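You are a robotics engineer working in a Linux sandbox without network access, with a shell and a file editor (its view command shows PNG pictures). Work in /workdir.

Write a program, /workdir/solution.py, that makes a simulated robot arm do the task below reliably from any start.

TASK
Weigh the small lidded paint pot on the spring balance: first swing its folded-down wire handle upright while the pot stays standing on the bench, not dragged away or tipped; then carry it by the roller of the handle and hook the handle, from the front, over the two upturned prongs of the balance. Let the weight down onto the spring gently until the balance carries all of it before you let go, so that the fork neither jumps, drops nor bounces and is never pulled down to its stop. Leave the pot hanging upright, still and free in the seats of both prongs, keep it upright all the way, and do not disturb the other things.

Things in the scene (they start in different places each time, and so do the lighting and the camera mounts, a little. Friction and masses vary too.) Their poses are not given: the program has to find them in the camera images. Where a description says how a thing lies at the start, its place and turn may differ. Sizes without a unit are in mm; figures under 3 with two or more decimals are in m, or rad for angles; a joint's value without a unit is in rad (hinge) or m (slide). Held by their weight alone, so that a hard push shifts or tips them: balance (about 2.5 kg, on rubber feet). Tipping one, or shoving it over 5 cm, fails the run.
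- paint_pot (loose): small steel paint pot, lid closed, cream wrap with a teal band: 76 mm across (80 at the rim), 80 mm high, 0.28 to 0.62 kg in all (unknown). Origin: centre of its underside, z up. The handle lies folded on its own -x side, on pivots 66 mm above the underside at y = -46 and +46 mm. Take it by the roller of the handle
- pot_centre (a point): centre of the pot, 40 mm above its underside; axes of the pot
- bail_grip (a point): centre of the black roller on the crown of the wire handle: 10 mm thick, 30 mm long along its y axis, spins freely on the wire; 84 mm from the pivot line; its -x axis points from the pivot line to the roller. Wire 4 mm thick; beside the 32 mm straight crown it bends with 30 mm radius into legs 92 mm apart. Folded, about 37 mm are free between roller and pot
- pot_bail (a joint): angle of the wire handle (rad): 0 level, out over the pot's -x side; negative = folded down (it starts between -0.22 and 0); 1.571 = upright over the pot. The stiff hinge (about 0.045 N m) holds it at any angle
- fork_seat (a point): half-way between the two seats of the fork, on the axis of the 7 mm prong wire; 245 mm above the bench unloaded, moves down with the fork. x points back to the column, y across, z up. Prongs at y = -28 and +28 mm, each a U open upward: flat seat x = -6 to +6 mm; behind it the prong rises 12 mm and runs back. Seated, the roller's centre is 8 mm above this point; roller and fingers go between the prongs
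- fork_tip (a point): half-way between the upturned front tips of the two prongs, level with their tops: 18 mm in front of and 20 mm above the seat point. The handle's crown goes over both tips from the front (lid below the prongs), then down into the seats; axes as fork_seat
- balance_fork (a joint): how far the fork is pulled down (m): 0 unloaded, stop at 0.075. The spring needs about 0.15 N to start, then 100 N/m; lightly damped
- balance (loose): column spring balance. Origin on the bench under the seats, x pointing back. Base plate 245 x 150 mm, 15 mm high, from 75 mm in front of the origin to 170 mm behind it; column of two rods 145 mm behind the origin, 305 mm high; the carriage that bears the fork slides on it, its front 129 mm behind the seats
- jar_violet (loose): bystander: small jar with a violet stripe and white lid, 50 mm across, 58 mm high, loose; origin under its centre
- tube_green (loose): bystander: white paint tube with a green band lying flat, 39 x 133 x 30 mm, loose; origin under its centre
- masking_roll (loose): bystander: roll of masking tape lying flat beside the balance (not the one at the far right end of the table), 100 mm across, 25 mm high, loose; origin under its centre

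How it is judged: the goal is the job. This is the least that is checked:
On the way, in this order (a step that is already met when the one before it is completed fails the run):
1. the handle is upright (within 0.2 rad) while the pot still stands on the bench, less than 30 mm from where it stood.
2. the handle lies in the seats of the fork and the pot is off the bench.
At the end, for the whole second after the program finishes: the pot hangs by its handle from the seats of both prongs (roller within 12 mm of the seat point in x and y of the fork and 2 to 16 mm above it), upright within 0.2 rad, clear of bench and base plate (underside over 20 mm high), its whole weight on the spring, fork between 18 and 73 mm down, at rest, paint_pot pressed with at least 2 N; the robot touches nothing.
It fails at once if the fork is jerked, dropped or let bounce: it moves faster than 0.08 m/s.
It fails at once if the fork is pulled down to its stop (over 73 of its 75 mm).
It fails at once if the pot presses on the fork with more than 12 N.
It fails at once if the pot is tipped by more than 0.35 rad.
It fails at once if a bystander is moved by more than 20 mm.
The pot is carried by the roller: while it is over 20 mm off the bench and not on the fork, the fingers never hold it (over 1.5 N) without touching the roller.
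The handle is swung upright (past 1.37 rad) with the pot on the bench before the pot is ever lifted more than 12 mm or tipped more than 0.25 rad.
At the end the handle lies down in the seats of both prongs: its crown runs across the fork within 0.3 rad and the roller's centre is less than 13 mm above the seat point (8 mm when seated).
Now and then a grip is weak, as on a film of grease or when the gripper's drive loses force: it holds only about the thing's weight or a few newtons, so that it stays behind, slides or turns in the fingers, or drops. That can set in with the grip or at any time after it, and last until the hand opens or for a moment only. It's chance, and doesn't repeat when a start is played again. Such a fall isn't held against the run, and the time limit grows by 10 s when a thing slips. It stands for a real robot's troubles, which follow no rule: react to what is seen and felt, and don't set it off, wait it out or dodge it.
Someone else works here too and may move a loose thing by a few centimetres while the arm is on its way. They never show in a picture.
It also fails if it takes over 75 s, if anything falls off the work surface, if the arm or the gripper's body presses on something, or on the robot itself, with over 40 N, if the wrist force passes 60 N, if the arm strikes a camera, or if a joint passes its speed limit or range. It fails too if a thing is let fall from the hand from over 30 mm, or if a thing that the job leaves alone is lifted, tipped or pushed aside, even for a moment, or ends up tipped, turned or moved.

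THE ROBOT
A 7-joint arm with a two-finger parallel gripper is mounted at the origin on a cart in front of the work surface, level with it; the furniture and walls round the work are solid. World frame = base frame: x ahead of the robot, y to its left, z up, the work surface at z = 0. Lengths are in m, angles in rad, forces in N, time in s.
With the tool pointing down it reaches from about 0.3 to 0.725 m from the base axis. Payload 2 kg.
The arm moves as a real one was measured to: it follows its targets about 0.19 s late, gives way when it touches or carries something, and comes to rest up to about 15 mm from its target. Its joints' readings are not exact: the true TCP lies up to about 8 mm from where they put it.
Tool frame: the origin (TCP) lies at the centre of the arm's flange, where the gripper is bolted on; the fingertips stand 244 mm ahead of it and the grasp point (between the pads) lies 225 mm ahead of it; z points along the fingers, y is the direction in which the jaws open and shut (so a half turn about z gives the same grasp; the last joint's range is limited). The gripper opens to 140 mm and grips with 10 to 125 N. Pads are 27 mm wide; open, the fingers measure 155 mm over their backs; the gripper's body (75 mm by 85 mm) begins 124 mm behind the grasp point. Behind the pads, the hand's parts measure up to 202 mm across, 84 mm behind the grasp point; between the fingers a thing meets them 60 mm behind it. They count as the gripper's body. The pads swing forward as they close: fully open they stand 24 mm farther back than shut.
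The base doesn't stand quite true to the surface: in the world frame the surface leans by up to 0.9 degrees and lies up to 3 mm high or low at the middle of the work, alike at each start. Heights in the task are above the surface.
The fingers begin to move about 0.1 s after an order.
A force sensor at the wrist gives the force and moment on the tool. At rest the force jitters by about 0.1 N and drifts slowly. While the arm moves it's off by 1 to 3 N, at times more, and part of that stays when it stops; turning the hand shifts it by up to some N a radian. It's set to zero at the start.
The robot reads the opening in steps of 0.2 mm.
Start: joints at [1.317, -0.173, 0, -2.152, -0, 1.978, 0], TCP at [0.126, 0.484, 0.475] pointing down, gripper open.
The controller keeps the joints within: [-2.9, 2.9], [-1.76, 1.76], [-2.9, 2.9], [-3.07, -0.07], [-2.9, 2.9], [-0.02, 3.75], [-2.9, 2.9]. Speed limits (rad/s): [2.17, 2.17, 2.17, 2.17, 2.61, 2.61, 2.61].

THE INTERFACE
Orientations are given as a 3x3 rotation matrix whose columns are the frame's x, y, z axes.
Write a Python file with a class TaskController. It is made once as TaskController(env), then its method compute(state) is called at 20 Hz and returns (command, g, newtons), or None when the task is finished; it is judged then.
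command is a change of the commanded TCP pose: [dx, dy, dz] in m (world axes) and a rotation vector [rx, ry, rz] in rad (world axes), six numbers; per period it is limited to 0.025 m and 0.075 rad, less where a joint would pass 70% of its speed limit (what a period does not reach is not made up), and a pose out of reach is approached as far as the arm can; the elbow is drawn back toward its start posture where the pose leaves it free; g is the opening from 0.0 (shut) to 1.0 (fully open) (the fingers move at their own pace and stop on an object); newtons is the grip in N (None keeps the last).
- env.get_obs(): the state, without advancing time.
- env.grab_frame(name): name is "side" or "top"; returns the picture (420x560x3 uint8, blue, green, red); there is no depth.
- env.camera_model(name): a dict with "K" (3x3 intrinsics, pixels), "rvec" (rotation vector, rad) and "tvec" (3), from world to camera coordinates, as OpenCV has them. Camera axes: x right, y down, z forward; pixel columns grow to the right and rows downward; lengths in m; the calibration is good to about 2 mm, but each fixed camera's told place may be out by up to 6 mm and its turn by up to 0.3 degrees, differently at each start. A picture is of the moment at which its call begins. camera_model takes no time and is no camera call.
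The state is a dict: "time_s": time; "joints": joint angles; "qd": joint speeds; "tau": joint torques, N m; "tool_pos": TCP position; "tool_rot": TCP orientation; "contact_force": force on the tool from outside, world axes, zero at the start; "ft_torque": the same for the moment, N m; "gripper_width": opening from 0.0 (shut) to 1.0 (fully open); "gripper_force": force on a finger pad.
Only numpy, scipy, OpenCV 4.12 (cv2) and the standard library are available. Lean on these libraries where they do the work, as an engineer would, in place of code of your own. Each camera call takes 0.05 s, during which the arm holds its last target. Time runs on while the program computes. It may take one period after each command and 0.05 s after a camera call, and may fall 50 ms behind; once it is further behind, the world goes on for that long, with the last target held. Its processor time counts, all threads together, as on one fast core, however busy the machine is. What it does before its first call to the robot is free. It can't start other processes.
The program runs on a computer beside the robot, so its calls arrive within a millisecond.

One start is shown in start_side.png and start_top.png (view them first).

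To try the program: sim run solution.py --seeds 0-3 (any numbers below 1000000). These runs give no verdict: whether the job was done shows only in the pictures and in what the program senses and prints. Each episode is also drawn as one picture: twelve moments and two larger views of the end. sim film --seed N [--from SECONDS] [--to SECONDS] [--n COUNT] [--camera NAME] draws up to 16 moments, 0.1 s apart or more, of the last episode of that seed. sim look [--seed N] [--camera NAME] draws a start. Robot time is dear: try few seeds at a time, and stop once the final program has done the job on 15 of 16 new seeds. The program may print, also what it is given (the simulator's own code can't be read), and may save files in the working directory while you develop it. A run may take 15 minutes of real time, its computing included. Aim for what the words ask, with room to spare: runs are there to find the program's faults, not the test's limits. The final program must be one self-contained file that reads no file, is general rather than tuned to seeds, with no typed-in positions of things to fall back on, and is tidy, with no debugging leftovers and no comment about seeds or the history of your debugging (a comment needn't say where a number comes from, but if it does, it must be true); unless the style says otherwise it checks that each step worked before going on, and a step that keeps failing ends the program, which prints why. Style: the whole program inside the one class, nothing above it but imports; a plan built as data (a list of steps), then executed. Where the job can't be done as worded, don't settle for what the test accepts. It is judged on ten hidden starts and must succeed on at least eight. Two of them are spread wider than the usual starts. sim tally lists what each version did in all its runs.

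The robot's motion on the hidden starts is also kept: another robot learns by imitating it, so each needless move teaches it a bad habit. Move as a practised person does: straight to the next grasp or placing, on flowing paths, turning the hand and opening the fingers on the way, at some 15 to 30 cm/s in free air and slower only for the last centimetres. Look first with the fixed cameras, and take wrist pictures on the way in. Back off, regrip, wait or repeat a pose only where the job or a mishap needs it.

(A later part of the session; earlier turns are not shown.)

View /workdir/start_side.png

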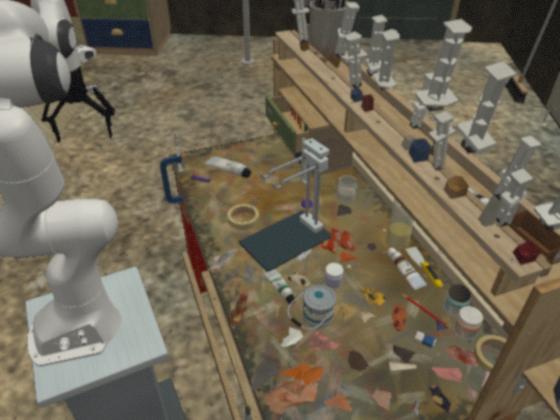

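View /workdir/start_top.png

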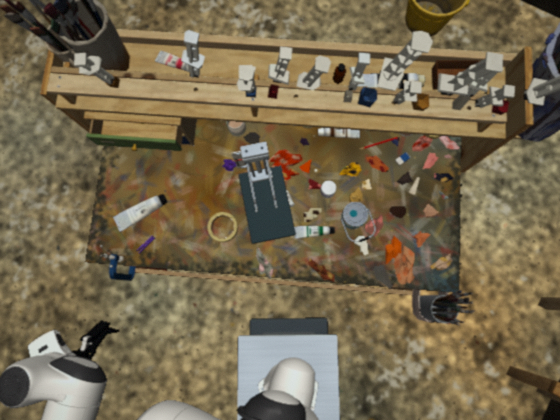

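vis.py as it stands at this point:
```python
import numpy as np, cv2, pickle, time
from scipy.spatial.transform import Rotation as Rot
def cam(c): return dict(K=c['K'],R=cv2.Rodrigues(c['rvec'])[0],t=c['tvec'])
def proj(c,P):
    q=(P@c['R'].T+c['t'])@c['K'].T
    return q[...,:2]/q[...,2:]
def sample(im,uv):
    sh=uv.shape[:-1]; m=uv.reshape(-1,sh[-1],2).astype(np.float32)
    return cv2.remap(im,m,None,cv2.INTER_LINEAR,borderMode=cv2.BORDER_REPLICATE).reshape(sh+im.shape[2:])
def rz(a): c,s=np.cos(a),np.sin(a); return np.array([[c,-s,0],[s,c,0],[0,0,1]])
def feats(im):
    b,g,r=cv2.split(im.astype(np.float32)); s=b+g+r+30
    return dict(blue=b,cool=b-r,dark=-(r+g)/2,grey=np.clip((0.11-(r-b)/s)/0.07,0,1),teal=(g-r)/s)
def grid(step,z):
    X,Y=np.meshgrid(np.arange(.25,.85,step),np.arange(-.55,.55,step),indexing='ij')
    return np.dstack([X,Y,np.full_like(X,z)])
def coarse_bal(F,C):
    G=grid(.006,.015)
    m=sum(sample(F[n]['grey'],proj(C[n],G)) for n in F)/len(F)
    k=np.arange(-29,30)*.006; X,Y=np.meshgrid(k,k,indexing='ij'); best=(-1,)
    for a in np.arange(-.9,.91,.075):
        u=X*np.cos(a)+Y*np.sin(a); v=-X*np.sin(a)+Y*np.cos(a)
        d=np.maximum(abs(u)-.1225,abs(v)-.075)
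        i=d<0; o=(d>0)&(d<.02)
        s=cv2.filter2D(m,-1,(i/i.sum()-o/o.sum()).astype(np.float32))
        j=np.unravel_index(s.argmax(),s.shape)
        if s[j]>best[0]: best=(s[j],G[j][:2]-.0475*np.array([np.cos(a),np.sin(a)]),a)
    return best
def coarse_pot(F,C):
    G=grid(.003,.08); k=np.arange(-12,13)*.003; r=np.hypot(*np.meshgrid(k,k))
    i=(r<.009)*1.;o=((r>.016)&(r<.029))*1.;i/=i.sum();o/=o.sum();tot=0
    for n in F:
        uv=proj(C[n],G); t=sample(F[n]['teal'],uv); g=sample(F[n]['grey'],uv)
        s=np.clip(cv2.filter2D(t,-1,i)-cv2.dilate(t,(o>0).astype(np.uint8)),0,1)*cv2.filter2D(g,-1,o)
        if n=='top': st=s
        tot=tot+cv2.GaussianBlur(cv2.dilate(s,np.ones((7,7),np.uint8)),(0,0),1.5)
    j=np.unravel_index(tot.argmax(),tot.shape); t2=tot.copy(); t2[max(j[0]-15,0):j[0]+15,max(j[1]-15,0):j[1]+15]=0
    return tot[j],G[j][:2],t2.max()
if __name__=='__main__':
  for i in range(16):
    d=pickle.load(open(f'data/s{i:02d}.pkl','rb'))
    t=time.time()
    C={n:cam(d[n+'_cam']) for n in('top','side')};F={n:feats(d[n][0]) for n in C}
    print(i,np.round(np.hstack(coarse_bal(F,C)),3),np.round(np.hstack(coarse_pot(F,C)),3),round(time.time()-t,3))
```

```bash
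cd /workdir; cat > solution.py <<'E'
from collections import Counter, deque

import cv2
import numpy as np
from scipy.interpolate import BSpline
from scipy.spatial.transform import Rotation


class TaskController:
    """Raises the handle of a paint pot and hangs the pot on a spring balance.

    One Gaussian estimate holds the poses of pot and balance together with the errors of the
    cameras and of the joint readings; outlines of pot, balance, wrist and fingers update it.
    Places are in the bench frame (z = 0 on the surface), in m, rad, N and s. A hand pose is
    (x, y, z of the grasp point, heading of the jaws, lean about the roller).
    """

    PERIOD = 0.05
    MAX_FAILURES = 4
    UP = np.array([0.0, 0.0, 1.0])

    # Arm: link twist in quarter turns, link length and link offset; then its compliance.
    LINKS = [(0, 0, 0.333), (-1, 0, 0), (1, 0, 0.316), (1, 0.0825, 0),
             (-1, -0.0825, 0.384), (1, 0, 0), (1, 0.088, 0.107)]
    JOINT_STIFFNESS = np.array([40.0, 30, 50, 25, 35, 25, 10])
    JOINT_DAMPING = np.array([4.6, 7.0, 5.8, 5.8, 3.5, 2.3, 1.2])
    JOINT_FRICTION = np.array([0.56, 0.84, 0.88, 0.81, 0.67, 0.6, 0.3])
    TOOL_STIFFNESS = np.repeat([400.0, 15.0], 3)
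    TOOL_DAMPING = np.repeat([43.0, 2.3], 3)
    TOOL_MASS = np.array([5.0, 5.0, 7.0])
    ARM_DELAY = 0.118
    # Five-tap filters that give smoothed value, rate and acceleration of the goal.
    TAPS = np.array([[1, 4, 6, 4, 1], [1, 2, 0, -2, -1], [1, 0, -2, 0, 1]]) / np.array(
        [[16], [8 * PERIOD], [4 * PERIOD ** 2]])

    # The surface in the robot's frame: lean (rotation vector) and height under the base.
    BENCH_LEAN, BENCH_HEIGHT = (0.0, 0.0, 0.0), 0.0

    # Hand.
    GRASP, FINGERTIP, STROKE = 0.225, 0.244, 0.14
    PAD_HALF_WIDTH, PAD_THICKNESS = 0.0135, 0.0075
    CAP_RADIUS, CAP_BEHIND_FLANGE = 0.037, 0.19
    OPEN_WIDTH, RELEASE_WIDTH, GRIP_FORCE = 0.036, 0.024, 30.0

    # Pot.
    LID_RADIUS, LID_HEIGHT, PIVOT_HEIGHT, BAIL = 0.04, 0.08, 0.066, 0.084
    SPOT_CENTRE, SPOT_RADIUS = (0.006, 0.006), 0.0105
    UPRIGHT = np.pi / 2

    # Balance.
    SEAT_HEIGHT, SEATED_ROLLER, SPRING, PRELOAD = 0.245, 0.253, 100.0, 0.15
    PLATE, PLATE_TOP, PLATE_BOTTOM = (-0.075, 0.17, 0.075), 0.015, 0.006
    HEAD, HEAD_TOP = (0.13, 0.16, 0.036), 0.305

    # Collision models: boxes (low corner, high corner) of the balance, and spheres (along the
    # jaws, along the roller, above the grasp point, radius) of the hand and the carried pot.
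    BALANCE_BOXES = np.array([[[-0.022, -0.032, 0.24], [0.13, 0.032, 0.266]],
                              [[0.125, -0.04, 0.0], [0.17, 0.07, 0.31]],
                              [[-0.075, -0.075, 0.0], [0.17, 0.075, 0.015]]])
    HAND_SPHERES = np.array([[0.018, 0, 0, 0.018], [-0.018, 0, 0, 0.018],
                             [0.025, 0, 0.05, 0.027], [-0.025, 0, 0.05, 0.027],
                             [0.045, 0, 0.11, 0.032], [-0.045, 0, 0.11, 0.032],
                             [0, 0, 0.16, 0.052], [0, 0, 0.22, 0.055], [0.06, 0, 0.2, 0.04]])
    POT_SPHERES = np.array([[0, 0.036, -0.02, 0.015], [0, -0.036, -0.02, 0.015],
                            [0, 0, -0.11, 0.057]])

    # Layout of the estimate. A thing's pose is (x, y, z, roll, pitch, yaw, joint). SHIFT is an
    # image shift that takes up the bias of a single outline and is forgotten afterwards.
    CAMERA = {"side": slice(0, 6), "top": slice(6, 12)}
    JOINTS, POT, BALANCE = slice(12, 19), slice(19, 26), slice(26, 33)
    SHIFT = {"side": slice(33, 35), "top": slice(35, 37)}
    X, Y, Z, ROLL, PITCH, YAW, JOINT = range(7)
    SHIFT_SIGMA, PROBE_SIGMA = 0.3, 0.5
    STANDING = np.array([0.05, 0.05, 3e-4, 1e-3, 1e-3, 0.3, 0.3])
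    UNLOADED = np.array([0.05, 0.05, 3e-4, 1e-3, 1e-3, 0.3, 1e-4])
    LOOSE = np.array([0.05, 0.05, 0.02, 0.1, 0.1, 0.3, 0.3])
    HANGING = np.array([0.004, 0.002, 0.02, 0.02, 0.02, 0.05, 0.05])

    # Outline probes: the colour channel (blue, blue minus red, darkness) each kind looks at,
    # and its three taps across the outline (offsets in pixels, weights).
    CHANNELS = np.array([[1.0, 0, 0], [1, 0, -1], [0, -0.5, -0.5]])
    BRIGHT_EDGE, COOL_EDGE, DARK_EDGE, BRIGHT_LINE, DARK_LINE = range(5)
    PROBE_CHANNEL = np.array([0, 1, 2, 0, 2])
    PROBE_OFFSETS = np.array([[-0.75, 0, 0.75]] * 3 + [[-2, 0, 2]] * 2)
    PROBE_WEIGHTS = np.array([[1, 0, -1]] * 3 + [[-0.5, 1, -0.5]] * 2)

    def __init__(self, env):
        self.env = env
        self.plan = [
            dict(name="survey", act=self._survey, check=self._check_found),
            dict(name="reach", act=self._reach, guard=self._guard_free, check=self._check_arrived),
            dict(name="grip", act=self._grip, check=self._check_firm),
            dict(name="swing", act=self._swing, guard=self._check_firm, check=self._check_upright),
            dict(name="carry", act=self._carry, guard=self._guard_load, check=self._check_carried),
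            dict(name="lower", act=self._lower, guard=self._guard_load, check=self._check_seated),
            dict(name="release", act=self._release, check=self._check_open),
            dict(name="withdraw", act=self._withdraw, check=self._check_hanging),
        ]
        self.bench = np.eye(4)
        self.bench[:3, :3] = Rotation.from_rotvec(self.BENCH_LEAN).as_matrix()
        self.bench[2, 3] = self.BENCH_HEIGHT
        self.cameras = {name: self._camera(env.camera_model(name)) for name in self.CAMERA}
        camera_sigma = np.repeat([0.0025, 0.003], 3)
        self.mean = np.zeros(37)
        self.cov = np.diag(np.r_[camera_sigma, camera_sigma, [0.003] * 7, self.STANDING,
                                 self.UNLOADED, [self.SHIFT_SIGMA] * 4] ** 2)
        self.state = None
        self.steps = None
        self.forces = deque(maxlen=6)
        self.force_zero = np.zeros(3)
        self.opening = self.STROKE
        self.airborne = False
        self.pot_found = self.balance_found = False

    # ------------------------------------------------------------------ running the plan

    def compute(self, state):
        self._sense(state)
        self.forces.append(state["contact_force"])
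        if self.steps is None:
            self._start_tracking()
            self.steps = self._execute()
        try:
            next(self.steps)
        except StopIteration:
            return None
        self._sense(self.env.get_obs())
        return self._track_goal(), self.opening / self.STROKE, self.GRIP_FORCE

    def _execute(self):
        """Works through the plan; after a failed step, recovers and takes the plan up again."""
        names = [step["name"] for step in self.plan]
        failures = Counter()
        index = 0
        while index < len(self.plan):
            step = self.plan[index]
            problem = yield from self._perform(step)
            if problem is None:
                index += 1
                continue
            failures[step["name"]] += 1
            print(f"{self.now:.1f} s: {step['name']} failed: {problem}")
            resume = yield from self._recover(step["name"])
            if failures[step["name"]] >= self.MAX_FAILURES:
                print(f"Giving up: {step['name']} keeps failing: {problem}")
                return
            index = names.index(resume)
        print(f"{self.now:.1f} s: the pot hangs on the balance")

    def _perform(self, step):
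        """Runs one step under its guard; returns what went wrong, or None."""
        for _ in step["act"]():
            yield
            problem = step["guard"]() if "guard" in step else None
            if problem:
                return problem
        return step["check"]()

    def _recover(self, failed):
        """Gets out of a failed step; returns the name of the step to go on with."""
        if failed in ("survey", "release", "withdraw"):
            if failed == "survey":
                yield from self._clear_view()
            return failed
        self.goal[:3] = self.hand + 0.1 * self.velocity
        self.speed = 0.0
        if self.airborne and self._holding():
            if np.linalg.norm((self.hand - self.pickup)[:2]) > 0.03:
                yield from self._back_off_fork()
                if self._holding():
                    return "carry"
            else:
                yield from self._move([self.goal, np.r_[self.pickup, self.goal[3:]]], 0.12)
                yield from self._wait(0.3)
        self.airborne = False
        self.opening = self.RELEASE_WIDTH
        yield from self._wait(0.25)
        if self._at_fork():
            yield from self._withdraw()
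            if self.pot_hangs:
                return "withdraw"
        else:
            yield from self._rise(0.06)
            yield from self._wait(0.3)
        return "survey"

    # ------------------------------------------------------------------ the steps

    def _survey(self):
        views = [self._look(name) for name in self.CAMERA]
        if not self.balance_found:
            self.balance_found = self._find_balance(views)
        self.pot_found = self.balance_found and self._find_pot(views)
        yield

    def _check_found(self):
        if not self.balance_found:
            return "the balance is not to be seen"
        return None if self.pot_found else "no standing pot is to be seen"

    def _reach(self):
        """Brings the opened fingers down round the roller, following the pot if it is moved."""
        self.opening = self.OPEN_WIDTH
        looks = [(0.5, "side"), (0.3, "top"), (0.22, "side"), (0.14, "top"), (0.1, "side"),
                 (0.055, "side")]
        arrived = False
        while not arrived:
            self.lean = next((lean for lean in (0.0, 0.3, 0.55) if self._grasp_fits(lean)), 0.55)
            end = self._grasp_pose(self.lean)
            back = np.r_[-self._hand_axes(end)[:, 2], 0, 0]
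            lead = self._lead_point()
            lead[2] = max(lead[2], end[2] + 0.07)
            height = np.clip(lead[2] - end[2], 0.08, 0.13)
            route = self._route([self.goal, lead], [end + height * back, end + 0.02 * back, end],
                                self.HAND_SPHERES)
            arrived = yield from self._move(route, 0.27, aim=lambda: self._grasp_pose(self.lean),
                                            looks=looks, inspect=self._watch_approach)
        yield from self._settle()

    def _guard_free(self):
        return "the hand ran into something" if np.linalg.norm(self._force(3)) > 7 else None

    def _check_arrived(self):
        miss = np.linalg.norm(self.hand - self._grasp_pose(self.lean)[:3])
        return f"the hand is {1e3 * miss:.0f} mm off the roller" if miss > 0.008 else None

    def _grip(self):
        while self.opening > 0:
            if self.width > 0.024:
                self.force_zero = np.mean(list(self.forces)[-4:], axis=0)
            self.opening = max(self.opening - 0.006, 0.0)
            yield
        yield from self._wait(0.5, until=lambda: self.state["gripper_force"] > 0.8 * self.GRIP_FORCE)
        self.hold = self._roller() - self.hand
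        self.hold_across = np.clip(self.hold @ self._turn(self.goal[3])[:, 1], -0.004, 0.004)

    def _check_firm(self):
        if not self._holding():
            return "the roller is not between the fingers"
        return "the grip is weak" if self.state["gripper_force"] < 0.4 * self.GRIP_FORCE else None

    def _swing(self):
        """Leads the roller round the pivots, yielding along the handle so that the pot stands."""
        forward = self._turn(self.goal[3])[:, 0]
        pot = self.mean[self.POT].copy()
        arm = self._roller() - self._pivot()
        first = self.UPRIGHT + np.arctan2(arm @ forward, arm[2])
        sweep = self.UPRIGHT - first
        pivot = self.hand - arm
        lag = self.goal[:3] - self.hand
        duration = 0.3 + abs(sweep)
        radius, slid, start, looked = self.BAIL, np.zeros(3), self.now, False
        self.trimming = False
        while self.now - start < duration + 0.2:
            progress = self._ease((self.now - start) / duration)
            angle = first + sweep * progress
            radial = -np.cos(angle) * forward + np.sin(angle) * self.UP
            push = self._force(2) @ radial - 1.8 * max(np.sin(angle), 0) ** 4
            radius = np.clip(radius + 0.004 * push * self.PERIOD, self.BAIL - 0.01, self.BAIL + 0.01)
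            if progress > 0.7 and not looked:
                looked = True
                self._follow_lid(self._look("side"), angle)
            slid[:2] += 0.25 * ((self.mean[self.POT] - pot)[:2] - slid[:2])
            self.goal[:3] = pivot + slid + radius * radial + lag * (1 - progress)
            yield
        self._follow_lid(self._look("side"), self.UPRIGHT)
        self.trimming = True
        self.dragged = np.linalg.norm((self.mean[self.POT] - pot)[:2])
        self.pickup = self.hand.copy()
        self.hold[2] = self._pivot()[2] + self.BAIL - self.hand[2]

    def _check_upright(self):
        tilt = (self.hand - self._pivot()) @ self._turn(self.goal[3])[:, 0] / self.BAIL
        if self.dragged > 0.02:
            return f"the pot moved {1e3 * self.dragged:.0f} mm"
        return f"the handle leans by {tilt:.2f} rad" if abs(tilt) > 0.13 else None

    def _carry(self):
        """Lifts the pot and brings the crown from the front over both tips of the fork."""
        looks = [(0.3, "side"), (0.15, "side"), (0.115, "top"), (0.09, "side"), (0.055, "side")]
        spheres = np.vstack([self.HAND_SPHERES, self.POT_SPHERES])
        self.airborne = True
        arrived = False
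        while not arrived:
            lead = self._lead_point()
            if self.goal[2] < self.pickup[2] + 0.03:
                lead[2] = self.pickup[2] + (0.115 if self.lean == 0 else 0.03)
            entry = [self._fork_pose(-0.075, 0.04), self._fork_pose(-0.032, 0.04),
                     self._fork_pose(0, 0.04), self._fork_pose(0, 0.02)]
            arrived = yield from self._move(
                self._route([self.goal, lead], entry, spheres), 0.22, end_speed=0.035,
                aim=lambda: self._fork_pose(0, 0.02), looks=looks, inspect=self._watch_carry)
        self.weight = -self._force(6)[2]

    def _guard_load(self):
        if not self._holding():
            return "the pot slipped out of the fingers"
        force = self._force(4)
        if np.linalg.norm(force[:2]) > 4.5 or not -11 < force[2] < 2.5:
            return "the pot or the hand is caught"
        return None

    def _check_carried(self):
        return None if 1.5 < self.weight < 8 else f"the hand carries {self.weight:.1f} N"

    def _lower(self):
        """Lowers the pot until the spring carries it, yielding sideways into the seats."""
        seat = self._fork_pose(0, 0)
        rest, hanging = deque(maxlen=8), [self.weight]
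        give = np.zeros(2)
        start, calm = self.now, 0
        while calm < 6 and self.now - start < 8:
            force = self._force(1)
            rest.append(self.hand[2] + force[2] / self.SPRING)
            if self.hand[2] > seat[2] + 0.012:
                hanging.append(-force[2])
            target = max(np.mean(rest), seat[2] - 0.066)
            self.goal[2] += np.clip(4 * (target - self.goal[2]), -0.035, 0.02) * self.PERIOD
            side = self._force(3)[:2]
            side *= max(1 - 0.4 / (np.linalg.norm(side) + 1e-9), 0)
            give = np.clip(give + 0.004 * side * self.PERIOD, -0.008, 0.008)
            self.goal[:2] += 0.4 * (seat[:2] + give - self.goal[:2])
            calm = calm + 1 if abs(target - self.hand[2]) < 0.0015 else 0
            yield
        self.weight = np.mean(hanging)
        sag = (self.weight + self._force(6)[2] - self.PRELOAD) / self.SPRING
        self.seat_error = self.hand[2] + sag - seat[2]

    def _check_seated(self):
        if abs(self._force(6)[2]) > 0.6:
            return "the spring has not taken the weight"
        if self.seat_error > 0.009:
            return f"the handle rests {1e3 * self.seat_error:.0f} mm above the seats"
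        return None

    def _release(self):
        """Eases the grip off, so that friction brakes whatever load is left, and then opens."""
        self.airborne = False
        self.opening = self.width - 0.0004
        start = self.now
        while self.state["gripper_force"] > 0.1 and self.now - start < 2.0:
            self.opening += (1e-4 + 1.2e-4 * min(self.state["gripper_force"], 20)) * self.PERIOD
            yield
        while self.opening < self.RELEASE_WIDTH:
            self.opening = min(self.opening + 0.003, self.RELEASE_WIDTH)
            yield
        yield from self._wait(0.5, until=lambda: self._check_open() is None)

    def _check_open(self):
        return None if self.width > self.RELEASE_WIDTH - 0.005 else "the fingers do not open"

    def _withdraw(self):
        """Takes the fingers up out of the fork and watches the pot until it hangs still."""
        yield from self._rise(self.SEAT_HEIGHT + 0.055 - self.goal[2])
        places, start = deque(maxlen=6), self.now
        self.pot_hangs = self.pot_still = False
        while not self.pot_still and self.now - start < 6:
            lid = self._see_hanging(self._look("side"))
            self.pot_hangs = lid is not None
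            if not self.pot_hangs:
                return
            places.append(lid)
            self.pot_still = len(places) == places.maxlen and np.ptp(places, axis=0).max() < 0.3
            yield

    def _check_hanging(self):
        if not self.pot_hangs:
            return "the pot is not seen hanging in the seats"
        return None if self.pot_still else "the pot still swings"

    def _rise(self, height):
        back = np.r_[-self._hand_axes(self.goal)[:, 2], 0, 0]
        if height > 0.002:
            yield from self._move([self.goal, self.goal + height * back], 0.18)

    def _back_off_fork(self):
        """With the pot in the hand, goes slowly up out of the seats and back over the tips."""
        if self._at_fork():
            above = np.r_[self.goal[:2], self._fork_pose(0, 0.04)[2], self.goal[3:]]
            yield from self._move([self.goal, above], 0.035)
        away = np.r_[-0.06 * self._turn(self.mean[self.BALANCE][self.YAW])[:, 0], 0, 0]
        yield from self._move([self.goal, self.goal + away], 0.12)
        self._watch_carry(self._look("side"))

    def _clear_view(self):
        """Swings the arm to the left of the pot, out of both cameras' way."""
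        bearing = min(np.arctan2(self.hand[1], self.hand[0]) + 0.7, 1.3)
        end = np.array([0.36 * np.cos(bearing), 0.36 * np.sin(bearing), 0.3, bearing - 0.5, 0])
        yield from self._move(self._route([self.goal], [end], self.HAND_SPHERES), 0.27)
        yield from self._wait(0.3)

    def _wait(self, seconds, until=lambda: False):
        start = self.now
        while self.now - start < seconds - 1e-6 and not until():
            yield

    def _settle(self):
        yield from self._wait(0.8, until=lambda: np.linalg.norm(self.hand - self.goal[:3]) < 0.003)

    # ------------------------------------------------------------------ task geometry

    @staticmethod
    def _turn(yaw):
        return Rotation.from_euler("z", yaw).as_matrix()

    @staticmethod
    def _ease(fraction):
        fraction = np.clip(fraction, 0, 1)
        return fraction ** 2 * (3 - 2 * fraction)

    @staticmethod
    def _hand_axes(pose):
        """Tool orientation for a hand pose: jaws along the heading, fingers down."""
        turn = Rotation.from_euler("ZY", pose[..., 3:] * [1, -1]).as_matrix()
        return turn @ np.array([[0, 1, 0], [1, 0, 0], [0, 0, -1.0]])

    @staticmethod
    def _place(pose, points):
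        """Points (batch, n, 2, 3) given in a thing's own frame, for poses (batch, 7)."""
        turn = Rotation.from_euler("xyz", pose[:, 3:6]).as_matrix()
        flat = points.reshape(len(points), -1, 3) @ turn.transpose(0, 2, 1) + pose[:, None, :3]
        return flat.reshape(len(pose), -1, 2, 3)

    def _pot_point(self, point):
        pot = self.mean[self.POT]
        return pot[:3] + Rotation.from_euler("xyz", pot[3:6]).apply(point)

    def _pivot(self):
        return self._pot_point([0, 0, self.PIVOT_HEIGHT])

    def _roller(self):
        angle = self.mean[self.POT][self.JOINT]
        return self._pot_point([-self.BAIL * np.cos(angle), 0,
                                self.PIVOT_HEIGHT + self.BAIL * np.sin(angle)])

    def _grasp_pose(self, lean):
        """The roller between the pads, the fingertips above anything flat on the bench."""
        roller = self._roller()
        bearing = np.arctan2(roller[1], roller[0])
        # Of the two equal grasps, the one that keeps the last joint inside its range.
        heading = bearing + 1.15 - (bearing + 1.15 - self.mean[self.POT][self.YAW]) % np.pi
        return np.r_[roller[:2], max(roller[2] - 0.003, 0.052), heading, lean]

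    def _grasp_fits(self, lean):
        pose = self._grasp_pose(lean)
        raised = np.r_[self._pivot() + self.BAIL * self.UP, pose[3:]]
        return self._clearance(np.array([pose, raised]), self.HAND_SPHERES).min() > 0.003

    def _fork_pose(self, ahead, above):
        """Hand pose that puts the roller so far beyond and above its unloaded seat."""
        balance = self.mean[self.BALANCE]
        local = [ahead, -self.hold_across, self.SEATED_ROLLER + above - self.hold[2]]
        return np.r_[balance[:3] + self._turn(balance[self.YAW]) @ local, balance[self.YAW], 0]

    def _in_balance_frame(self, points):
        balance = self.mean[self.BALANCE]
        return (points - balance[:3]) @ self._turn(balance[self.YAW])

    def _at_fork(self):
        x, y, z = self._in_balance_frame(self.hand)
        return x > -0.02 and abs(y) < 0.03 and z > 0.18

    def _holding(self):
        return 0.005 < self.width < 0.014

    def _force(self, samples):
        return np.mean(list(self.forces)[-samples:], axis=0) - self.force_zero

    # ------------------------------------------------------------------ paths

    def _clearance(self, poses, spheres):
        """Distance from the balance for each of the hand poses (n, 5)."""
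        local = spheres[:, [1, 0, 2]] * [1, 1, -1]
        centres = poses[:, None, :3] + local @ self._hand_axes(poses).transpose(0, 2, 1)
        centres = self._in_balance_frame(centres)[:, :, None]
        outside = np.maximum(self.BALANCE_BOXES[:, 0] - centres, centres - self.BALANCE_BOXES[:, 1])
        distance = np.linalg.norm(np.maximum(outside, 0), axis=-1).min(axis=-1)
        return (distance - spheres[:, 3]).min(axis=-1)

    @staticmethod
    def _curve(points, count):
        """Samples the smooth curve that the control points (first axis) span."""
        degree = min(2, len(points) - 1)
        knots = np.r_[[0] * degree, np.linspace(0, 1, len(points) - degree + 1), [1] * degree]
        return BSpline(knots, points, degree)(np.linspace(0, 1, count))

    def _lead_point(self):
        """Control point with which a new path carries on the present motion."""
        return self.goal + np.r_[0.2 * self.velocity * (self.speed > 0), 0, 0]

    def _route(self, head, tail, spheres):
        """Joins head and tail by the via point that gives a short path clear of the balance."""
        middle = (head[-1] + tail[0]) / 2
        inward = np.r_[-middle[:2] / np.linalg.norm(middle[:2]), 0, 0, 0]
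        vias = np.array([middle + pull * inward + [0, 0, rise, 0, 0]
                         for pull in np.r_[0, np.arange(-0.12, 0.25, 0.03)]
                         for rise in (0, 0.03, 0.07, 0.12)])
        controls = np.array([[*head, via, *tail] for via in vias])
        paths = self._curve(controls.swapaxes(0, 1), 30).swapaxes(0, 1)
        strides = np.linalg.norm(np.diff(paths[..., :3], axis=1), axis=-1)
        room = self._clearance(paths.reshape(-1, 5), spheres).reshape(len(vias), -1)
        cramped = np.maximum(0.33 - np.linalg.norm(paths[..., :2], axis=-1), 0)
        penalty = 4000 * np.maximum(0.035 - room, 0) ** 2 + 1500 * cramped ** 2
        return controls[np.argmin((strides * (1 + penalty[:, 1:])).sum(axis=1))]

    def _move(self, controls, top_speed, end_speed=0.0, aim=None, looks=(), inspect=None):
        """Runs the goal along a curve, slowing for bends and for the last centimetres.

        `looks` lists (distance to go, camera) at which `inspect` gets a picture. Small changes of
        the end pose `aim()` are blended in; a large one ends the move early and returns False.
        """
        path = self._curve(np.array(controls), 150)
        strides = np.diff(path, axis=0) * [1, 1, 1, 0.15, 0.2]
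        lengths = np.linalg.norm(strides, axis=1) + 1e-9
        along = np.r_[0, np.cumsum(lengths)]
        bends = np.linalg.norm(np.gradient(strides / lengths[:, None], axis=0), axis=1) / lengths
        limit = np.r_[np.minimum(top_speed, np.sqrt(0.45 / (bends + 1e-6))), end_speed]
        limit = np.minimum(limit, 0.035 + 2.2 * (along[-1] - along))
        for i in reversed(range(len(lengths))):
            limit[i] = min(limit[i], np.sqrt(limit[i + 1] ** 2 + 2 * 0.45 * lengths[i]))
        pending = [look for look in looks if look[0] < along[-1]]
        done, shift, last = 0.0, np.zeros(5), self.now - self.PERIOD
        while done < along[-1]:
            if pending and along[-1] - done < pending[0][0]:
                inspect(self._look(pending.pop(0)[1]))
                self._sense(self.env.get_obs())
            elapsed, last = min(self.now - last, 3 * self.PERIOD), self.now
            self.speed = min(self.speed + 0.5 * elapsed, max(np.interp(done, along, limit), 0.015))
            done += self.speed * elapsed
            if aim is not None:
                change = aim() - path[-1] - shift
                if np.linalg.norm(change * [1, 1, 1, 0.06, 0]) > 0.012:
                    return False
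                shift += change * min(5 * elapsed, 1) * self._ease(done / 0.04)
            self.goal = np.array([np.interp(done, along, column) for column in path.T]) + shift
            yield
        self.speed = 0.0
        return True

    # ------------------------------------------------------------------ the arm

    def _chain(self, joints):
        """Frames of the seven links, (batch, 7, 4, 4), in the robot's frame."""
        frames = np.zeros((len(joints), 7, 4, 4))
        for i, (twist, length, offset) in enumerate(self.LINKS):
            cos, sin, flat = np.cos(joints[:, i]), np.sin(joints[:, i]), float(twist == 0)
            link = np.tile([[0, 0, 0, length], [0, 0, -twist, -offset * twist],
                            [0, 0, flat, offset * flat], [0, 0, 0, 1.0]], (len(joints), 1, 1))
            link[:, 0, 0], link[:, 0, 1] = cos, -sin
            link[:, 1:3, :2] = np.c_[sin, cos][:, None] * [[flat], [twist]]
            frames[:, i] = frames[:, i - 1] @ link if i else link
        return frames

    def _flange(self, estimates, joints):
        """True flange poses in the bench frame, by the estimated errors of the joint readings."""
        return np.linalg.inv(self.bench) @ self._chain(joints + estimates[:, self.JOINTS])[:, -1]

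    def _sense(self, state):
        self.state, self.now = state, state["time_s"]
        self.width = state["gripper_width"] * self.STROKE
        self.hand = (self._flange(self.mean[None], state["joints"])[0] @ [0, 0, self.GRASP, 1])[:3]

    def _start_tracking(self):
        axes = self.state["tool_rot"]
        self.goal = np.r_[self.hand, np.arctan2(axes[1, 1], axes[0, 1]), 0]
        self.history = deque([np.r_[self.now - 1, self.goal]], maxlen=16)
        self.sent_position = self.state["tool_pos"].copy()
        self.sent_turn = Rotation.from_matrix(axes)
        self.reading_error = self.state["tool_pos"] + self.GRASP * axes[:, 2] - self.hand
        self.trim, self.velocity = np.zeros(3), np.zeros(3)
        self.trimming = True
        self.speed = self.load = 0.0

    def _smooth_goal(self, time):
        history = np.array(self.history)
        times = time - self.PERIOD * np.arange(5)
        return self.TAPS @ np.array([np.interp(times, history[:, 0], c) for c in history.T[1:]]).T

    def _track_goal(self):
        """The command that makes the soft arm follow the goal.

        The target is set ahead by the deflection that friction, damping, inertia and load will
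        cause; feedback on the grasp point takes out the rest.
        """
        joints, axes = self.state["joints"], self.state["tool_rot"]
        grasp = self.state["tool_pos"] + self.GRASP * axes[:, 2]
        self.reading_error += 0.25 * (grasp - self.hand - self.reading_error)
        self.history.append(np.r_[self.now, self.goal])
        pose, rate, acceleration = self._smooth_goal(self.now)
        due, due_rate, _ = self._smooth_goal(self.now - self.ARM_DELAY)
        self.velocity = rate[:3]
        error = np.r_[due[:3] + self.reading_error - grasp,
                      Rotation.from_matrix(self._hand_axes(due) @ axes.T).as_rotvec()]

        frames = self._chain(joints[None])[0]
        pins, origins = frames[:, :3, 2], frames[:, :3, 3]
        at_flange, at_grasp = (np.vstack([np.cross(pins, point - origins).T, pins.T])
                               for point in (origins[-1], grasp))
        inverse = np.linalg.pinv(at_grasp)
        wanted = self._hand_axes(pose)
        joint_rates = inverse @ np.r_[rate[:3], rate[3] * self.UP - rate[4] * wanted[:, 0]]
        elbow_drift = -0.95 * joints[2] * (np.eye(7) - inverse @ at_grasp)[:, 2]
        sliding = np.tanh((joint_rates + elbow_drift + 3.5 * inverse @ error) / 0.012)
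        carried = np.clip(-self._force(1)[2], 0, 7) if self.airborne else 0.0
        self.load += 0.3 * (carried - self.load)
        damping = np.diag(self.JOINT_DAMPING) + at_flange.T * self.TOOL_DAMPING @ at_flange
        stiffness = np.diag(self.JOINT_STIFFNESS) + at_flange.T * self.TOOL_STIFFNESS @ at_flange
        torque = (self.JOINT_FRICTION * sliding + damping @ joint_rates
                  + at_flange[:3].T @ (self.TOOL_MASS * acceleration[:3])
                  + at_grasp[2] * (self.load + 2.0))
        lead = at_flange @ np.linalg.solve(stiffness, torque)

        if self.trimming:
            self.trim += 1.3 * self.PERIOD * np.clip(error[:3], -0.004, 0.004)
            self.trim = np.clip(self.trim, -0.012, 0.012)
        feedback = (0.35 * error[:3] + self.trim
                    + 0.04 * (due_rate[:3] - at_grasp[:3] @ self.state["qd"]))
        position = pose[:3] + self.reading_error - self.GRASP * wanted[:, 2] + lead[:3] + feedback
        turn = Rotation.from_rotvec(lead[3:] + 0.6 * error[3:]) * Rotation.from_matrix(wanted)
        step, spin = position - self.sent_position, (turn * self.sent_turn.inv()).as_rotvec()
        step *= min(1, 0.0245 / (np.linalg.norm(step) + 1e-12))
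        spin *= min(1, 0.07 / (np.linalg.norm(spin) + 1e-12))
        self.sent_position += step
        self.sent_turn = Rotation.from_rotvec(spin) * self.sent_turn
        return np.r_[step, spin]

    # ------------------------------------------------------------------ outlines
    # An outline maps estimates (batch, 37) and a view to short segments (batch, n, 2, 3) and the
    # probe kind of each. Closed outlines run anticlockwise as the camera sees them.

    @staticmethod
    def _segments(points):
        return np.stack([points[:-1], points[1:]], axis=1)

    def _ring(self, centre, radius, count):
        angles = np.linspace(0, 2 * np.pi, count + 1)
        circle = np.c_[np.cos(angles), np.sin(angles), 0 * angles]
        return self._segments(centre + circle * radius / np.cos(np.pi / count))

    def _rim_outline(self, estimates, view):
        rim = self._ring(self.LID_HEIGHT * self.UP, self.LID_RADIUS, 28)
        return self._place(estimates[:, self.POT], rim[None]), np.full(28, self.BRIGHT_EDGE)

    def _lid_outline(self, estimates, view):
        rim, kinds = self._rim_outline(estimates, view)
        spot = self._ring(np.r_[self.SPOT_CENTRE, self.LID_HEIGHT], self.SPOT_RADIUS, 12)
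        spot = self._place(estimates[:, self.POT], spot[None])
        return np.concatenate([rim, spot], axis=1), np.r_[kinds, [self.DARK_EDGE] * 12]

    def _pot_outline(self, estimates, view):
        lid, kinds = self._lid_outline(estimates, view)
        bend = np.linspace(0.1, np.pi / 2, 8)
        leg = self._segments(np.vstack([
            np.c_[self.BAIL - 0.03 + 0.03 * np.cos(bend), 0.016 + 0.03 * np.sin(bend)],
            np.linspace([0.047, 0.046], [0.02, 0.046], 5)]))
        roller = self._segments(np.linspace([self.BAIL, -0.013], [self.BAIL, 0.013], 7))
        radial, across = np.moveaxis(np.vstack([leg, leg * [1, -1], roller]), -1, 0)
        angle = estimates[:, self.POT][:, self.JOINT, None, None]
        handle = np.stack([-radial * np.cos(angle), across + 0 * angle,
                           self.PIVOT_HEIGHT + radial * np.sin(angle)], axis=-1)
        return (np.concatenate([lid, self._place(estimates[:, self.POT], handle)], axis=1),
                np.r_[kinds, [self.BRIGHT_LINE] * 2 * len(leg), [self.DARK_LINE] * len(roller)])

    def _rectangle(self, size, height, count):
        near, far, half = size
        corners = np.array([[near, -half], [far, -half], [far, half], [near, half], [near, -half]])
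        corners = np.c_[corners, np.full(5, height)]
        return np.vstack([self._segments(np.linspace(a, b, count + 3)[1:-1])
                          for a, b in self._segments(corners)])

    def _balance_outline(self, estimates, view):
        profile = np.vstack([[[-0.018, 0.016], [-0.014, 0.009], [-0.008, 0.001], [-0.003, 0],
                              [0.004, 0], [0.009, 0.003], [0.015, 0.01]],
                             np.linspace([0.024, 0.012], [0.118, 0.012], 12)])
        prongs = np.vstack([self._segments(np.insert(profile + [0, self.SEAT_HEIGHT], 1, y, axis=1))
                            for y in (-0.028, 0.028)])
        head = self._rectangle(self.HEAD, self.HEAD_TOP, 5)
        plate = self._rectangle(self.PLATE, self.PLATE_TOP, 8)
        # Where a side of the plate faces the camera, its lower edge is the outline.
        pose = estimates[:, self.BALANCE]
        eye = (view["eye"] - pose[0, :3]) @ self._turn(pose[0, self.YAW])
        facing = np.cross(plate[:, 1] - plate[:, 0], eye - plate[:, 0])[:, 2] < 0
        plate[facing, :, 2] = self.PLATE_BOTTOM
        kinds = np.repeat([self.BRIGHT_LINE, self.BRIGHT_EDGE, self.COOL_EDGE],
                          [len(prongs), len(head), len(plate)])
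        return self._place(pose, np.vstack([prongs, head, plate])[None]), kinds

    def _hand_outline(self, estimates, view):
        """From above, the round dark cap of the wrist; from the side, the ends of the fingers."""
        flange = self._flange(estimates, view["joints"])
        if view["name"] == "top":
            local = self._ring(-self.CAP_BEHIND_FLANGE * self.UP, self.CAP_RADIUS, 28)[:, ::-1]
        else:
            inner, outer = view["width"] / 2, view["width"] / 2 + self.PAD_THICKNESS
            spans = [(inner, outer), (-outer, -inner)] if inner > 0.012 else [(-outer, outer)]
            local = np.vstack([self._pad_silhouette(span, flange[0], view) for span in spans])
        placed = local.reshape(-1, 3) @ flange[:, :3, :3].transpose(0, 2, 1) + flange[:, None, :3, 3]
        return placed.reshape(len(flange), -1, 2, 3), np.full(len(local), self.DARK_EDGE)

    def _pad_silhouette(self, span, flange, view):
        corners = np.array([[x, y, z] for x in (-self.PAD_HALF_WIDTH, self.PAD_HALF_WIDTH)
                            for y in span for z in (self.FINGERTIP - 0.03, self.FINGERTIP)])
        placed = corners @ flange[:3, :3].T + flange[:3, 3]
        pixels = self._project(self.mean[None], view, placed[None])[0]
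        hull = cv2.convexHull(pixels.astype(np.float32), clockwise=True, returnPoints=False)[:, 0]
        edges = self._segments(corners[np.r_[hull, hull[0]]])
        return np.vstack([self._segments(np.linspace(a, b, 2 + int(np.linalg.norm(b - a) / 0.006)))
                          for a, b in edges if max(a[2], b[2]) == self.FINGERTIP])

    # ------------------------------------------------------------------ fitting outlines

    def _camera(self, model):
        turn = cv2.Rodrigues(np.asarray(model["rvec"], float))[0]
        pose = np.c_[turn, np.ravel(model["tvec"])] @ self.bench
        return dict(K=np.asarray(model["K"]), pose=pose, eye=-pose[:, :3].T @ pose[:, 3])

    def _look(self, name):
        state = self.env.get_obs()
        image = self.env.grab_frame(name).astype(np.float32)
        channels = cv2.GaussianBlur(cv2.transform(image, self.CHANNELS), (3, 3), 0.5)
        return dict(self.cameras[name], name=name, image=image, channels=channels,
                    joints=state["joints"], width=state["gripper_width"] * self.STROKE)

    def _project(self, estimates, view, points):
        """Pixels of points (batch, ..., 3), with the camera errors of each estimate."""
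        error = estimates[:, self.CAMERA[view["name"]]]
        pose = Rotation.from_rotvec(error[:, :3]).as_matrix() @ view["pose"]
        pose[:, :, 3] += error[:, 3:]
        matrix = view["K"] @ pose
        rays = points.reshape(len(points), -1, 3) @ matrix[:, :, :3].transpose(0, 2, 1)
        rays += matrix[:, None, :, 3]
        pixels = rays[..., :2] / rays[..., 2:] + estimates[:, None, self.SHIFT[view["name"]]]
        return pixels.reshape(*points.shape[:-1], 2)

    def _probes(self, estimates, view, outline):
        """Pixel, outward normal and kind of each probe of an outline."""
        segments, kinds = outline(estimates, view)
        ends = self._project(estimates, view, segments)
        normals = (ends[:, :, 1] - ends[:, :, 0])[..., ::-1] * [-1, 1]
        normals /= np.hypot(normals[..., :1], normals[..., 1:]) + 1e-9
        return (ends[:, :, 0] + ends[:, :, 1]) / 2, normals, kinds

    def _contrast(self, view, pixels, normals, kinds):
        """Response, (batch, n), of each probe in the picture."""
        taps = pixels[:, :, None] + normals[:, :, None] * self.PROBE_OFFSETS[kinds, :, None]
        values = cv2.remap(view["channels"], taps.reshape(len(taps), -1, 2).astype(np.float32),
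                           None, cv2.INTER_LINEAR, borderMode=cv2.BORDER_REPLICATE)
        weights = self.PROBE_WEIGHTS[kinds, :, None] * np.eye(3)[self.PROBE_CHANNEL[kinds], None]
        return np.einsum("bnk,nk->bn", values.reshape(len(taps), -1, 9), weights.reshape(-1, 9))

    def _search(self, guess, views, outline, ranges):
        """The best estimate on a grid of offsets, {index: offsets}, round a guess."""
        grid = np.stack(np.meshgrid(*ranges.values()), axis=-1).reshape(-1, len(ranges))
        trials = np.tile(guess, (len(grid), 1))
        trials[:, list(ranges)] += grid
        score = sum(np.tanh(self._contrast(view, *self._probes(trials, view, outline)) / 20).sum(1)
                    for view in views)
        return trials[np.argmax(score)]

    def _align(self, guess, views, outline, reach):
        """Slides the outline over each picture, by up to `reach` pixels, to where it fits best."""
        guess = guess.copy()
        steps = np.arange(-reach, reach + 0.1, 1.0)
        shifts = np.stack(np.meshgrid(steps, steps), axis=-1).reshape(-1, 2)
        for view in views:
            pixels, normals, kinds = self._probes(guess[None], view, outline)
            score = np.tanh(self._contrast(view, pixels + shifts[:, None], normals, kinds) / 20)
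            guess[self.SHIFT[view["name"]]] += shifts[np.argmax(score.sum(axis=1))]
        return guess

    def _measure(self, view, pixels, normals, kinds, reach):
        """Distance along each normal to the outline in the picture, and the trust in it."""
        steps = np.arange(-reach, reach + 0.1, 0.25)
        profile = self._contrast(view, pixels + normals * steps[:, None, None], normals[None], kinds)
        profile = cv2.GaussianBlur(profile, (1, 7), 1.5, borderType=cv2.BORDER_REPLICATE)
        best = np.argmax(profile * np.exp(-0.3 * (steps[:, None] / reach) ** 2), axis=0)
        inner = np.clip(best, 1, len(steps) - 2)
        before, peak, after = (profile[inner + i, np.arange(len(kinds))] for i in (-1, 0, 1))
        fine = np.clip((before - after) / np.minimum(2 * (before - 2 * peak + after), -1e-3), -1, 1)
        return steps[inner] + 0.25 * fine, np.clip((peak - 3) / 10, 0, 1) * (best == inner)

    def _fit(self, prior, guess, views, outline):
        """Robust iterated Kalman update of prior = (mean, covariance) with an outline.

        Returns the new (mean, covariance), and for each view the share of probes that agree.
        """
        mean, information = prior[0], np.linalg.inv(prior[1])
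        estimate = guess.copy()
        nudges = np.vstack([np.zeros(len(mean)), 1e-5 * np.eye(len(mean))])
        for reach in (3.0, 2.0, 1.5):
            slopes, offsets, trust = [], [], []
            for view in views:
                pixels, normals, kinds = self._probes(estimate + nudges, view, outline)
                slopes.append(((pixels[1:] - pixels[0]) * normals[0]).sum(axis=-1).T / 1e-5)
                offset, weight = self._measure(view, pixels[0], normals[0], kinds, reach)
                offsets.append(offset)
                trust.append(weight)
            borders = np.cumsum([len(offset) for offset in offsets])[:-1]
            slopes, offsets, trust = np.vstack(slopes), np.hstack(offsets), np.hstack(trust)
            residuals = offsets
            for _ in range(4):
                weights = trust / (1 + (residuals / (0.4 * reach)) ** 2) ** 2 / self.PROBE_SIGMA ** 2
                hessian = information + slopes.T * weights @ slopes
                step = np.linalg.solve(hessian, slopes.T @ (weights * offsets)
                                       + information @ (mean - estimate))
                residuals = offsets - slopes @ step
            estimate += step
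        shares = np.array([part.mean() for part in np.split(trust * (abs(residuals) < 0.7), borders)])
        return (estimate, np.linalg.inv(hessian)), shares

    def _loosen(self, part, sigma, value=None):
        """The present estimate with a part of it forgotten, as (mean, covariance)."""
        return self._forget((self.mean, self.cov), part, sigma, value)

    @staticmethod
    def _forget(belief, part, sigma, value=None):
        mean, cov = belief[0].copy(), belief[1].copy()
        cov[part, :] = cov[:, part] = 0
        cov[part, part] = np.diag(np.square(sigma))
        if value is not None:
            mean[part] = value
        return mean, cov

    def _adopt(self, belief):
        shifts = slice(self.BALANCE.stop, None)
        self.mean, self.cov = self._forget(belief, shifts, [self.SHIFT_SIGMA] * 4, 0.0)

    # ------------------------------------------------------------------ finding and watching

    def _plan_view(self, view, height, cell):
        """The picture laid flat on a level plane in the arm's reach: grid, greyness, tealness."""
        x, y = np.meshgrid(np.arange(0.24, 0.84, cell), np.arange(-0.54, 0.54, cell), indexing="ij")
        grid = np.dstack([x, y, np.full_like(x, height)])
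        pixels = self._project(self.mean[None], view, grid[None])[0].astype(np.float32)
        blue, green, red = cv2.split(cv2.remap(view["image"], pixels, None, cv2.INTER_LINEAR))
        total = blue + green + red + 30
        return grid, np.clip((0.11 - (red - blue) / total) / 0.07, 0, 1), (green - red) / total

    def _find_balance(self, views):
        """Finds the grey rectangle of the base plate, then fits the whole outline."""
        cell, (near, far, half) = 0.006, self.PLATE
        flats = [self._plan_view(view, self.PLATE_TOP, cell) for view in views]
        grid, grey = flats[0][0], sum(flat[1] for flat in flats)
        x, y = np.mgrid[-29:30, -29:30] * cell
        matches = []
        for yaw in np.arange(-1.0, 1.01, 0.07):
            outside = np.maximum(abs(x * np.cos(yaw) + y * np.sin(yaw)) - (far - near) / 2,
                                 abs(y * np.cos(yaw) - x * np.sin(yaw)) - half)
            plate, border = outside < 0, (outside > 0) & (outside < 0.02)
            score = cv2.filter2D(grey, -1, plate / plate.sum() - border / border.sum())
            centre = grid.reshape(-1, 3)[np.argmax(score)]
            matches.append((score.max(), centre - self._turn(yaw)[:, 0] * (far + near) / 2, yaw))
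        _, origin, yaw = max(matches, key=lambda match: match[0])
        prior = self._loosen(self.BALANCE, self.UNLOADED, [*origin[:2], 0, 0, 0, yaw, 0])
        guess = self._align(prior[0], views, self._balance_outline, 6)
        belief, shares = self._fit(prior, guess, views, self._balance_outline)
        if shares.min() > 0.45:
            self._adopt(belief)
        return shares.min() > 0.45

    def _spot_score(self, view):
        """How much each place looks like a teal spot on a grey lid; also returns the places."""
        grid, grey, teal = self._plan_view(view, self.LID_HEIGHT, 0.003)
        radius = np.hypot(*np.mgrid[-10:11, -10:11]) * 0.003
        spot, ring = radius < 0.009, (radius > 0.017) & (radius < 0.029)
        lead = cv2.filter2D(teal, -1, spot / spot.sum()) - cv2.dilate(teal, ring.astype(np.uint8))
        score = np.maximum(lead, 0) * cv2.filter2D(grey, -1, ring / ring.sum())
        return cv2.GaussianBlur(cv2.dilate(score, np.ones((7, 7))), (0, 0), 1.5), grid

    def _find_pot(self, views):
        """Finds the lid, then the turn of the pot and the angle of its handle.

        One view is enough only where the pot must be standing on the bare bench.
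        """
        scores, grids = zip(*map(self._spot_score, views))
        place = grids[0].reshape(-1, 3)[np.argmax(sum(scores))]
        x, y, _ = self._in_balance_frame(place)
        near, far, half = self.PLATE
        by_plate = near - 0.055 < x < far + 0.055 and abs(y) < half + 0.055
        prior = self._loosen(self.POT, self.LOOSE if by_plate and self.has_gripped else self.STANDING,
                             [*place[:2], 0, 0, 0, 0, 0])
        guess = self._align(prior[0], views, self._rim_outline, 9)
        _, shares = self._fit(prior, guess, views, self._rim_outline)
        views = [view for view, share in zip(views, shares) if share > 0.55]
        if len(views) < (2 if by_plate else 1):
            return False
        guess = self._fit(prior, guess, views, self._rim_outline)[0][0]
        guess = self._search(guess, views, self._lid_outline,
                             {self.POT.start + self.YAW: np.arange(-np.pi, np.pi, 0.1)})
        return self._fit_handle(prior, guess, views, np.arange(-0.25, 3.4, 0.08))

    def _fit_handle(self, prior, guess, views, swings):
        yaw, joint = self.POT.start + self.YAW, self.POT.start + self.JOINT
        guess = self._search(guess, views, self._pot_outline,
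                             {yaw: np.arange(-0.4, 0.41, 0.05), joint: swings})
        prior[0][[yaw, joint]] = guess[[yaw, joint]]
        belief, shares = self._fit(prior, guess, views, self._pot_outline)
        if shares.min() > 0.5:
            self._adopt(belief)
        return shares.min() > 0.5

    def _moved(self, part, sigma, outline, view, reach):
        """If the outline fits clearly better at another place: (prior, guess) for that place."""
        prior = self._loosen(part, sigma)
        guess = self._align(prior[0], [view], outline, reach)
        belief, shares = self._fit(prior, guess, [view], outline)
        change = (belief[0] - self.mean)[part] * [1, 1, 0, 0, 0, 0.06, 0]
        return (prior, belief) if shares[0] > 0.5 and np.linalg.norm(change) > 0.004 else None

    def _in_place(self, outline, view):
        pixels, normals, kinds = self._probes(self.mean[None], view, outline)
        offsets, trust = self._measure(view, pixels[0], normals[0], kinds, 2.0)
        return np.mean(trust * (abs(offsets) < 0.8)) > 0.6

    def _watch_hand(self, view):
        if view["name"] == "side" and view["width"] > self.OPEN_WIDTH + 0.005:
            return
        guess = self._align(self.mean, [view], self._hand_outline, 6)
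        belief, shares = self._fit((self.mean, self.cov), guess, [view], self._hand_outline)
        change = belief[0] - self.mean
        if shares[0] > 0.55 and change @ np.linalg.solve(self.cov, change) < 25:
            self._adopt(belief)

    def _watch_balance(self, view):
        if view["name"] == "side" and not self._in_place(self._balance_outline, view):
            moved = self._moved(self.BALANCE, self.UNLOADED, self._balance_outline, view, 24)
            if moved:
                self._adopt(moved[1])

    def _watch_approach(self, view):
        if view["name"] == "side" and not self._in_place(self._pot_outline, view):
            moved = self._moved(self.POT, self.STANDING, self._lid_outline, view, 28)
            if moved:
                self._fit_handle(moved[0], moved[1][0], [view], np.array([-0.08, 0, 0.08]))
        self._watch_balance(view)
        self._watch_hand(view)

    def _follow_lid(self, view, angle):
        """Updates the place of the standing pot while the hand holds its handle."""
        sigma = self.STANDING * [0.2, 0.2, 1, 1, 1, 0.1, 1]
        prior = self._loosen(self.POT, sigma)
        guess = self._align(prior[0], [view], self._lid_outline, 8)
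        belief, shares = self._fit(prior, guess, [view], self._lid_outline)
        if shares[0] > 0.5:
            self.mean[self.POT][:2] = belief[0][self.POT][:2]

    def _fit_hanging(self, view, roller, yaw, reach):
        """Fits the lid of a pot that hangs from about this roller place; None if it is not there."""
        yaw += np.pi * np.round((self.mean[self.POT][self.YAW] - self.grip_heading) / np.pi)
        pose = [*(roller - (self.PIVOT_HEIGHT + self.BAIL) * self.UP), 0, 0, yaw, self.UPRIGHT]
        prior = self._loosen(self.POT, self.HANGING, pose)
        guess = self._search(prior[0], [view], self._lid_outline, {
            self.POT.start + self.Z: np.arange(-reach, reach, 0.002),
            self.POT.start + self.X: np.arange(-0.008, 0.0081, 0.002)})
        belief, shares = self._fit(prior, guess, [view], self._lid_outline)
        return belief[0] if shares[0] > 0.5 else None

    def _watch_carry(self, view):
        """Follows the balance, the hand, and how far the roller has slid down the pads."""
        self._watch_balance(view)
        self._watch_hand(view)
        if view["name"] == "side":
            flange = self._flange(self.mean[None], view["joints"])[0]
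            roller = (flange @ [self.hold_across, 0, self.GRASP, 1])[:3] + self.hold[2] * self.UP
            seen = self._fit_hanging(view, roller, np.arctan2(flange[1, 1], flange[0, 1]), 0.026)
            if seen is not None:
                slid = seen[self.POT][self.Z] + self.PIVOT_HEIGHT + self.BAIL - roller[2]
                self.hold[2] += slid if slid < -0.005 else 0.0

    def _see_hanging(self, view):
        """Pixel of the lid's centre if the pot hangs under the seats, else None."""
        balance = self.mean[self.BALANCE]
        roller = balance[:3] + (self.SEATED_ROLLER - 0.045) * self.UP
        seen = self._fit_hanging(view, roller, balance[self.YAW], 0.03)
        if seen is None or np.linalg.norm(seen[self.POT][:2] - roller[:2]) > 0.015:
            return None
        return self._probes(seen[None], view, self._rim_outline)[0][0].mean(axis=0)
E
sed -i 's/        self.airborne = False\n        self.pot_found/X/; s/^        self.pot_found = self.balance_found = False/        self.pot_found = self.balance_found = self.has_gripped = False/; s/^        self.hold = self._roller() - self.hand/        self.has_gripped, self.grip_heading = True, self.goal[3]\n&/' solution.py
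cat > off.py <<'E'
import pickle,time,numpy as np,cv2
from solution import TaskController as TC
np.set_printoptions(suppress=True,precision=4,linewidth=200)
class Env:
    def __init__(s,cams): s.cams=cams
    def camera_model(s,n): return s.cams[n]
    def get_obs(s): return s.st
    def grab_frame(s,n): return s.im
def view(c,n,st,im): c.env.st=st;c.env.im=im;return c._look(n)
def start(i,cls=TC):
    d=pickle.load(open(f'data/s{i:02d}.pkl','rb'));c=cls(Env({n:d[n+'_cam'] for n in('side','top')}))
    return c,[view(c,n,d['st'],d[n][0]) for n in('side','top')]
def draw(v,uv,k=6,w=60):
    c=np.round((uv.min(0)+uv.max(0))/2).astype(int)-w//2;im=cv2.copyMakeBorder(v['image'].astype(np.uint8),200,200,200,200,0)
    o=cv2.resize(im[c[1]+200:c[1]+w+200,c[0]+200:c[0]+w+200],None,fx=k,fy=k,interpolation=cv2.INTER_CUBIC)
    for p in uv: cv2.circle(o,tuple(np.round((p-c+.5)*k-.5).astype(int)),1,(0,0,255),-1)
    return o
def tile(T,n):
    T=T+[T[0]*0]*(-len(T)%n);return np.vstack([np.hstack(T[i:i+n]) for i in range(0,len(T),n)])
if __name__=='__main__':
  for i in range(16):
    c,V=start(i);t=time.process_time();a=c._find_balance(V);t1=time.process_time();b=c._find_pot(V)
    print(i,a,b,c.mean[c.BALANCE][[0,1,5]],c.mean[c.POT][[0,1,5,6]],(c.mean[:12]/np.tile(np.repeat([.0025,.003],3),2)).round(1),round(t1-t,3),round(time.process_time()-t1,3))
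E
OMP_NUM_THREADS=1 python3 off.py
```

```text
0 True True [ 0.4671 -0.0511  0.1099] [ 0.5949  0.1038 -0.2463  0.0249] [-1.   0.  -0.5 -0.5 -0.1  0.2  0.9  1.1 -0.2  0.5 -0.3  0.4] 0.049 0.075
1 True True [ 0.4919  0.1406 -0.0494] [ 0.5302 -0.2734  0.3713 -0.1785] [-1.   1.3 -0.2  0.6  0.5 -0.2 -0.5  0.2 -0.5 -0.7  0.5  1. ] 0.048 0.071
2 True True [ 0.5138 -0.0434 -0.2258] [ 0.4812  0.2324 -0.1116 -0.0368] [-0.4  0.3 -1.2 -0.5 -0.9  0.1  0.2  1.5  0.1  0.8 -0.2 -0.2] 0.046 0.061
3 True True [ 0.4883  0.0346 -0.1731] [ 0.5818 -0.2972  0.0607 -0.1484] [-0.4  0.8 -0.7 -0.2  0.1  0.4 -0.3  1.7 -0.4  0.3 -0.1 -0.1] 0.045 0.062
4 True True [ 0.5515 -0.1868 -0.1657] [ 0.599   0.1923 -0.1099 -0.0589] [-1.6  0.4 -0.8  0.4 -0.2 -0.  -0.5  0.6  0.4 -0.   0.5  0.9] 0.045 0.062
5 True True [ 0.5666  0.2032 -0.2341] [ 0.5509 -0.3017 -0.3891  0.0389] [ 0.2 -0.2 -0.4 -0.1 -0.4 -0.5  0.   1.1  0.2 -0.1 -0.   0.4] 0.044 0.064
6 True True [ 0.5507 -0.2016 -0.0812] [ 0.5923  0.1486 -0.4949 -0.1897] [-0.4  1.1 -0.3  0.2 -1.3  0.2 -0.5  2.  -0.6  0.8  0.6  0. ] 0.045 0.064
7 True True [0.52   0.098  0.1597] [ 0.5033 -0.1796 -0.6794 -0.1022] [-0.2  0.3 -0.5 -0.4 -0.3  0.1  0.4  1.9 -0.4  0.4 -0.2  0.5] 0.046 0.062
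8 True True [ 0.5634 -0.1341 -0.0621] [ 0.5379  0.163  -0.0582 -0.0759] [-1.1  0.5 -0.6  0.1 -0.4  0.1 -0.1  1.5 -0.1  0.3  0.2 -0.3] 0.044 0.061
9 True True [ 0.5402 -0.1814  0.1521] [ 0.5662  0.2348 -0.489  -0.0332] [-1.4 -0.7 -0.6 -0.7 -0.3  0.6  1.1  1.3  0.2  0.9 -0.4  0.1] 0.044 0.063
10 True True [ 0.4634 -0.266   0.1726] [ 0.5816  0.0906 -0.6719  0.0248] [-0.9  0.  -0.6 -0.6 -1.5  0.1 -0.1  0.9 -0.1  1.3 -0.1  0.3] 0.044 0.063
11 True True [ 0.4845 -0.1057 -0.1837] [ 0.5794  0.26   -0.6221 -0.052 ] [-0.3  0.9 -0.9  0.4 -1.3  0.3 -0.9  1.5  0.1  0.8  0.9  0. ] 0.045 0.063
12 True True [ 0.4743  0.1557 -0.1982] [ 0.4587 -0.2872 -0.3553 -0.0055] [-0.1 -0.1 -0.8 -0.1 -0.1 -0.4  0.3  0.8  0.4 -0.2 -0.1  0.4] 0.044 0.061
13 True True [ 0.5745  0.2103 -0.2505] [ 0.5144 -0.1099 -0.4943  0.0279] [-0.7 -0.5  0.  -0.5  0.4 -0.7  1.1  0.8 -0.3 -0.5 -0.8  0.3] 0.044 0.061
14 True True [0.5129 0.1903 0.1094] [ 0.6198 -0.0678  0.4471 -0.0491] [-1.   0.7 -0.3  0.1  0.7 -0.2  0.2  0.6 -0.5 -0.6 -0.   0.3] 0.044 0.059
15 True True [ 0.4936 -0.1658 -0.076 ] [ 0.4853  0.179  -0.6715  0.0189] [-1.2  0.6 -0.5 -0.3 -0.3  0.5 -0.   0.6 -0.3  0.6 -0.1 -0.5] 0.044 0.062
```

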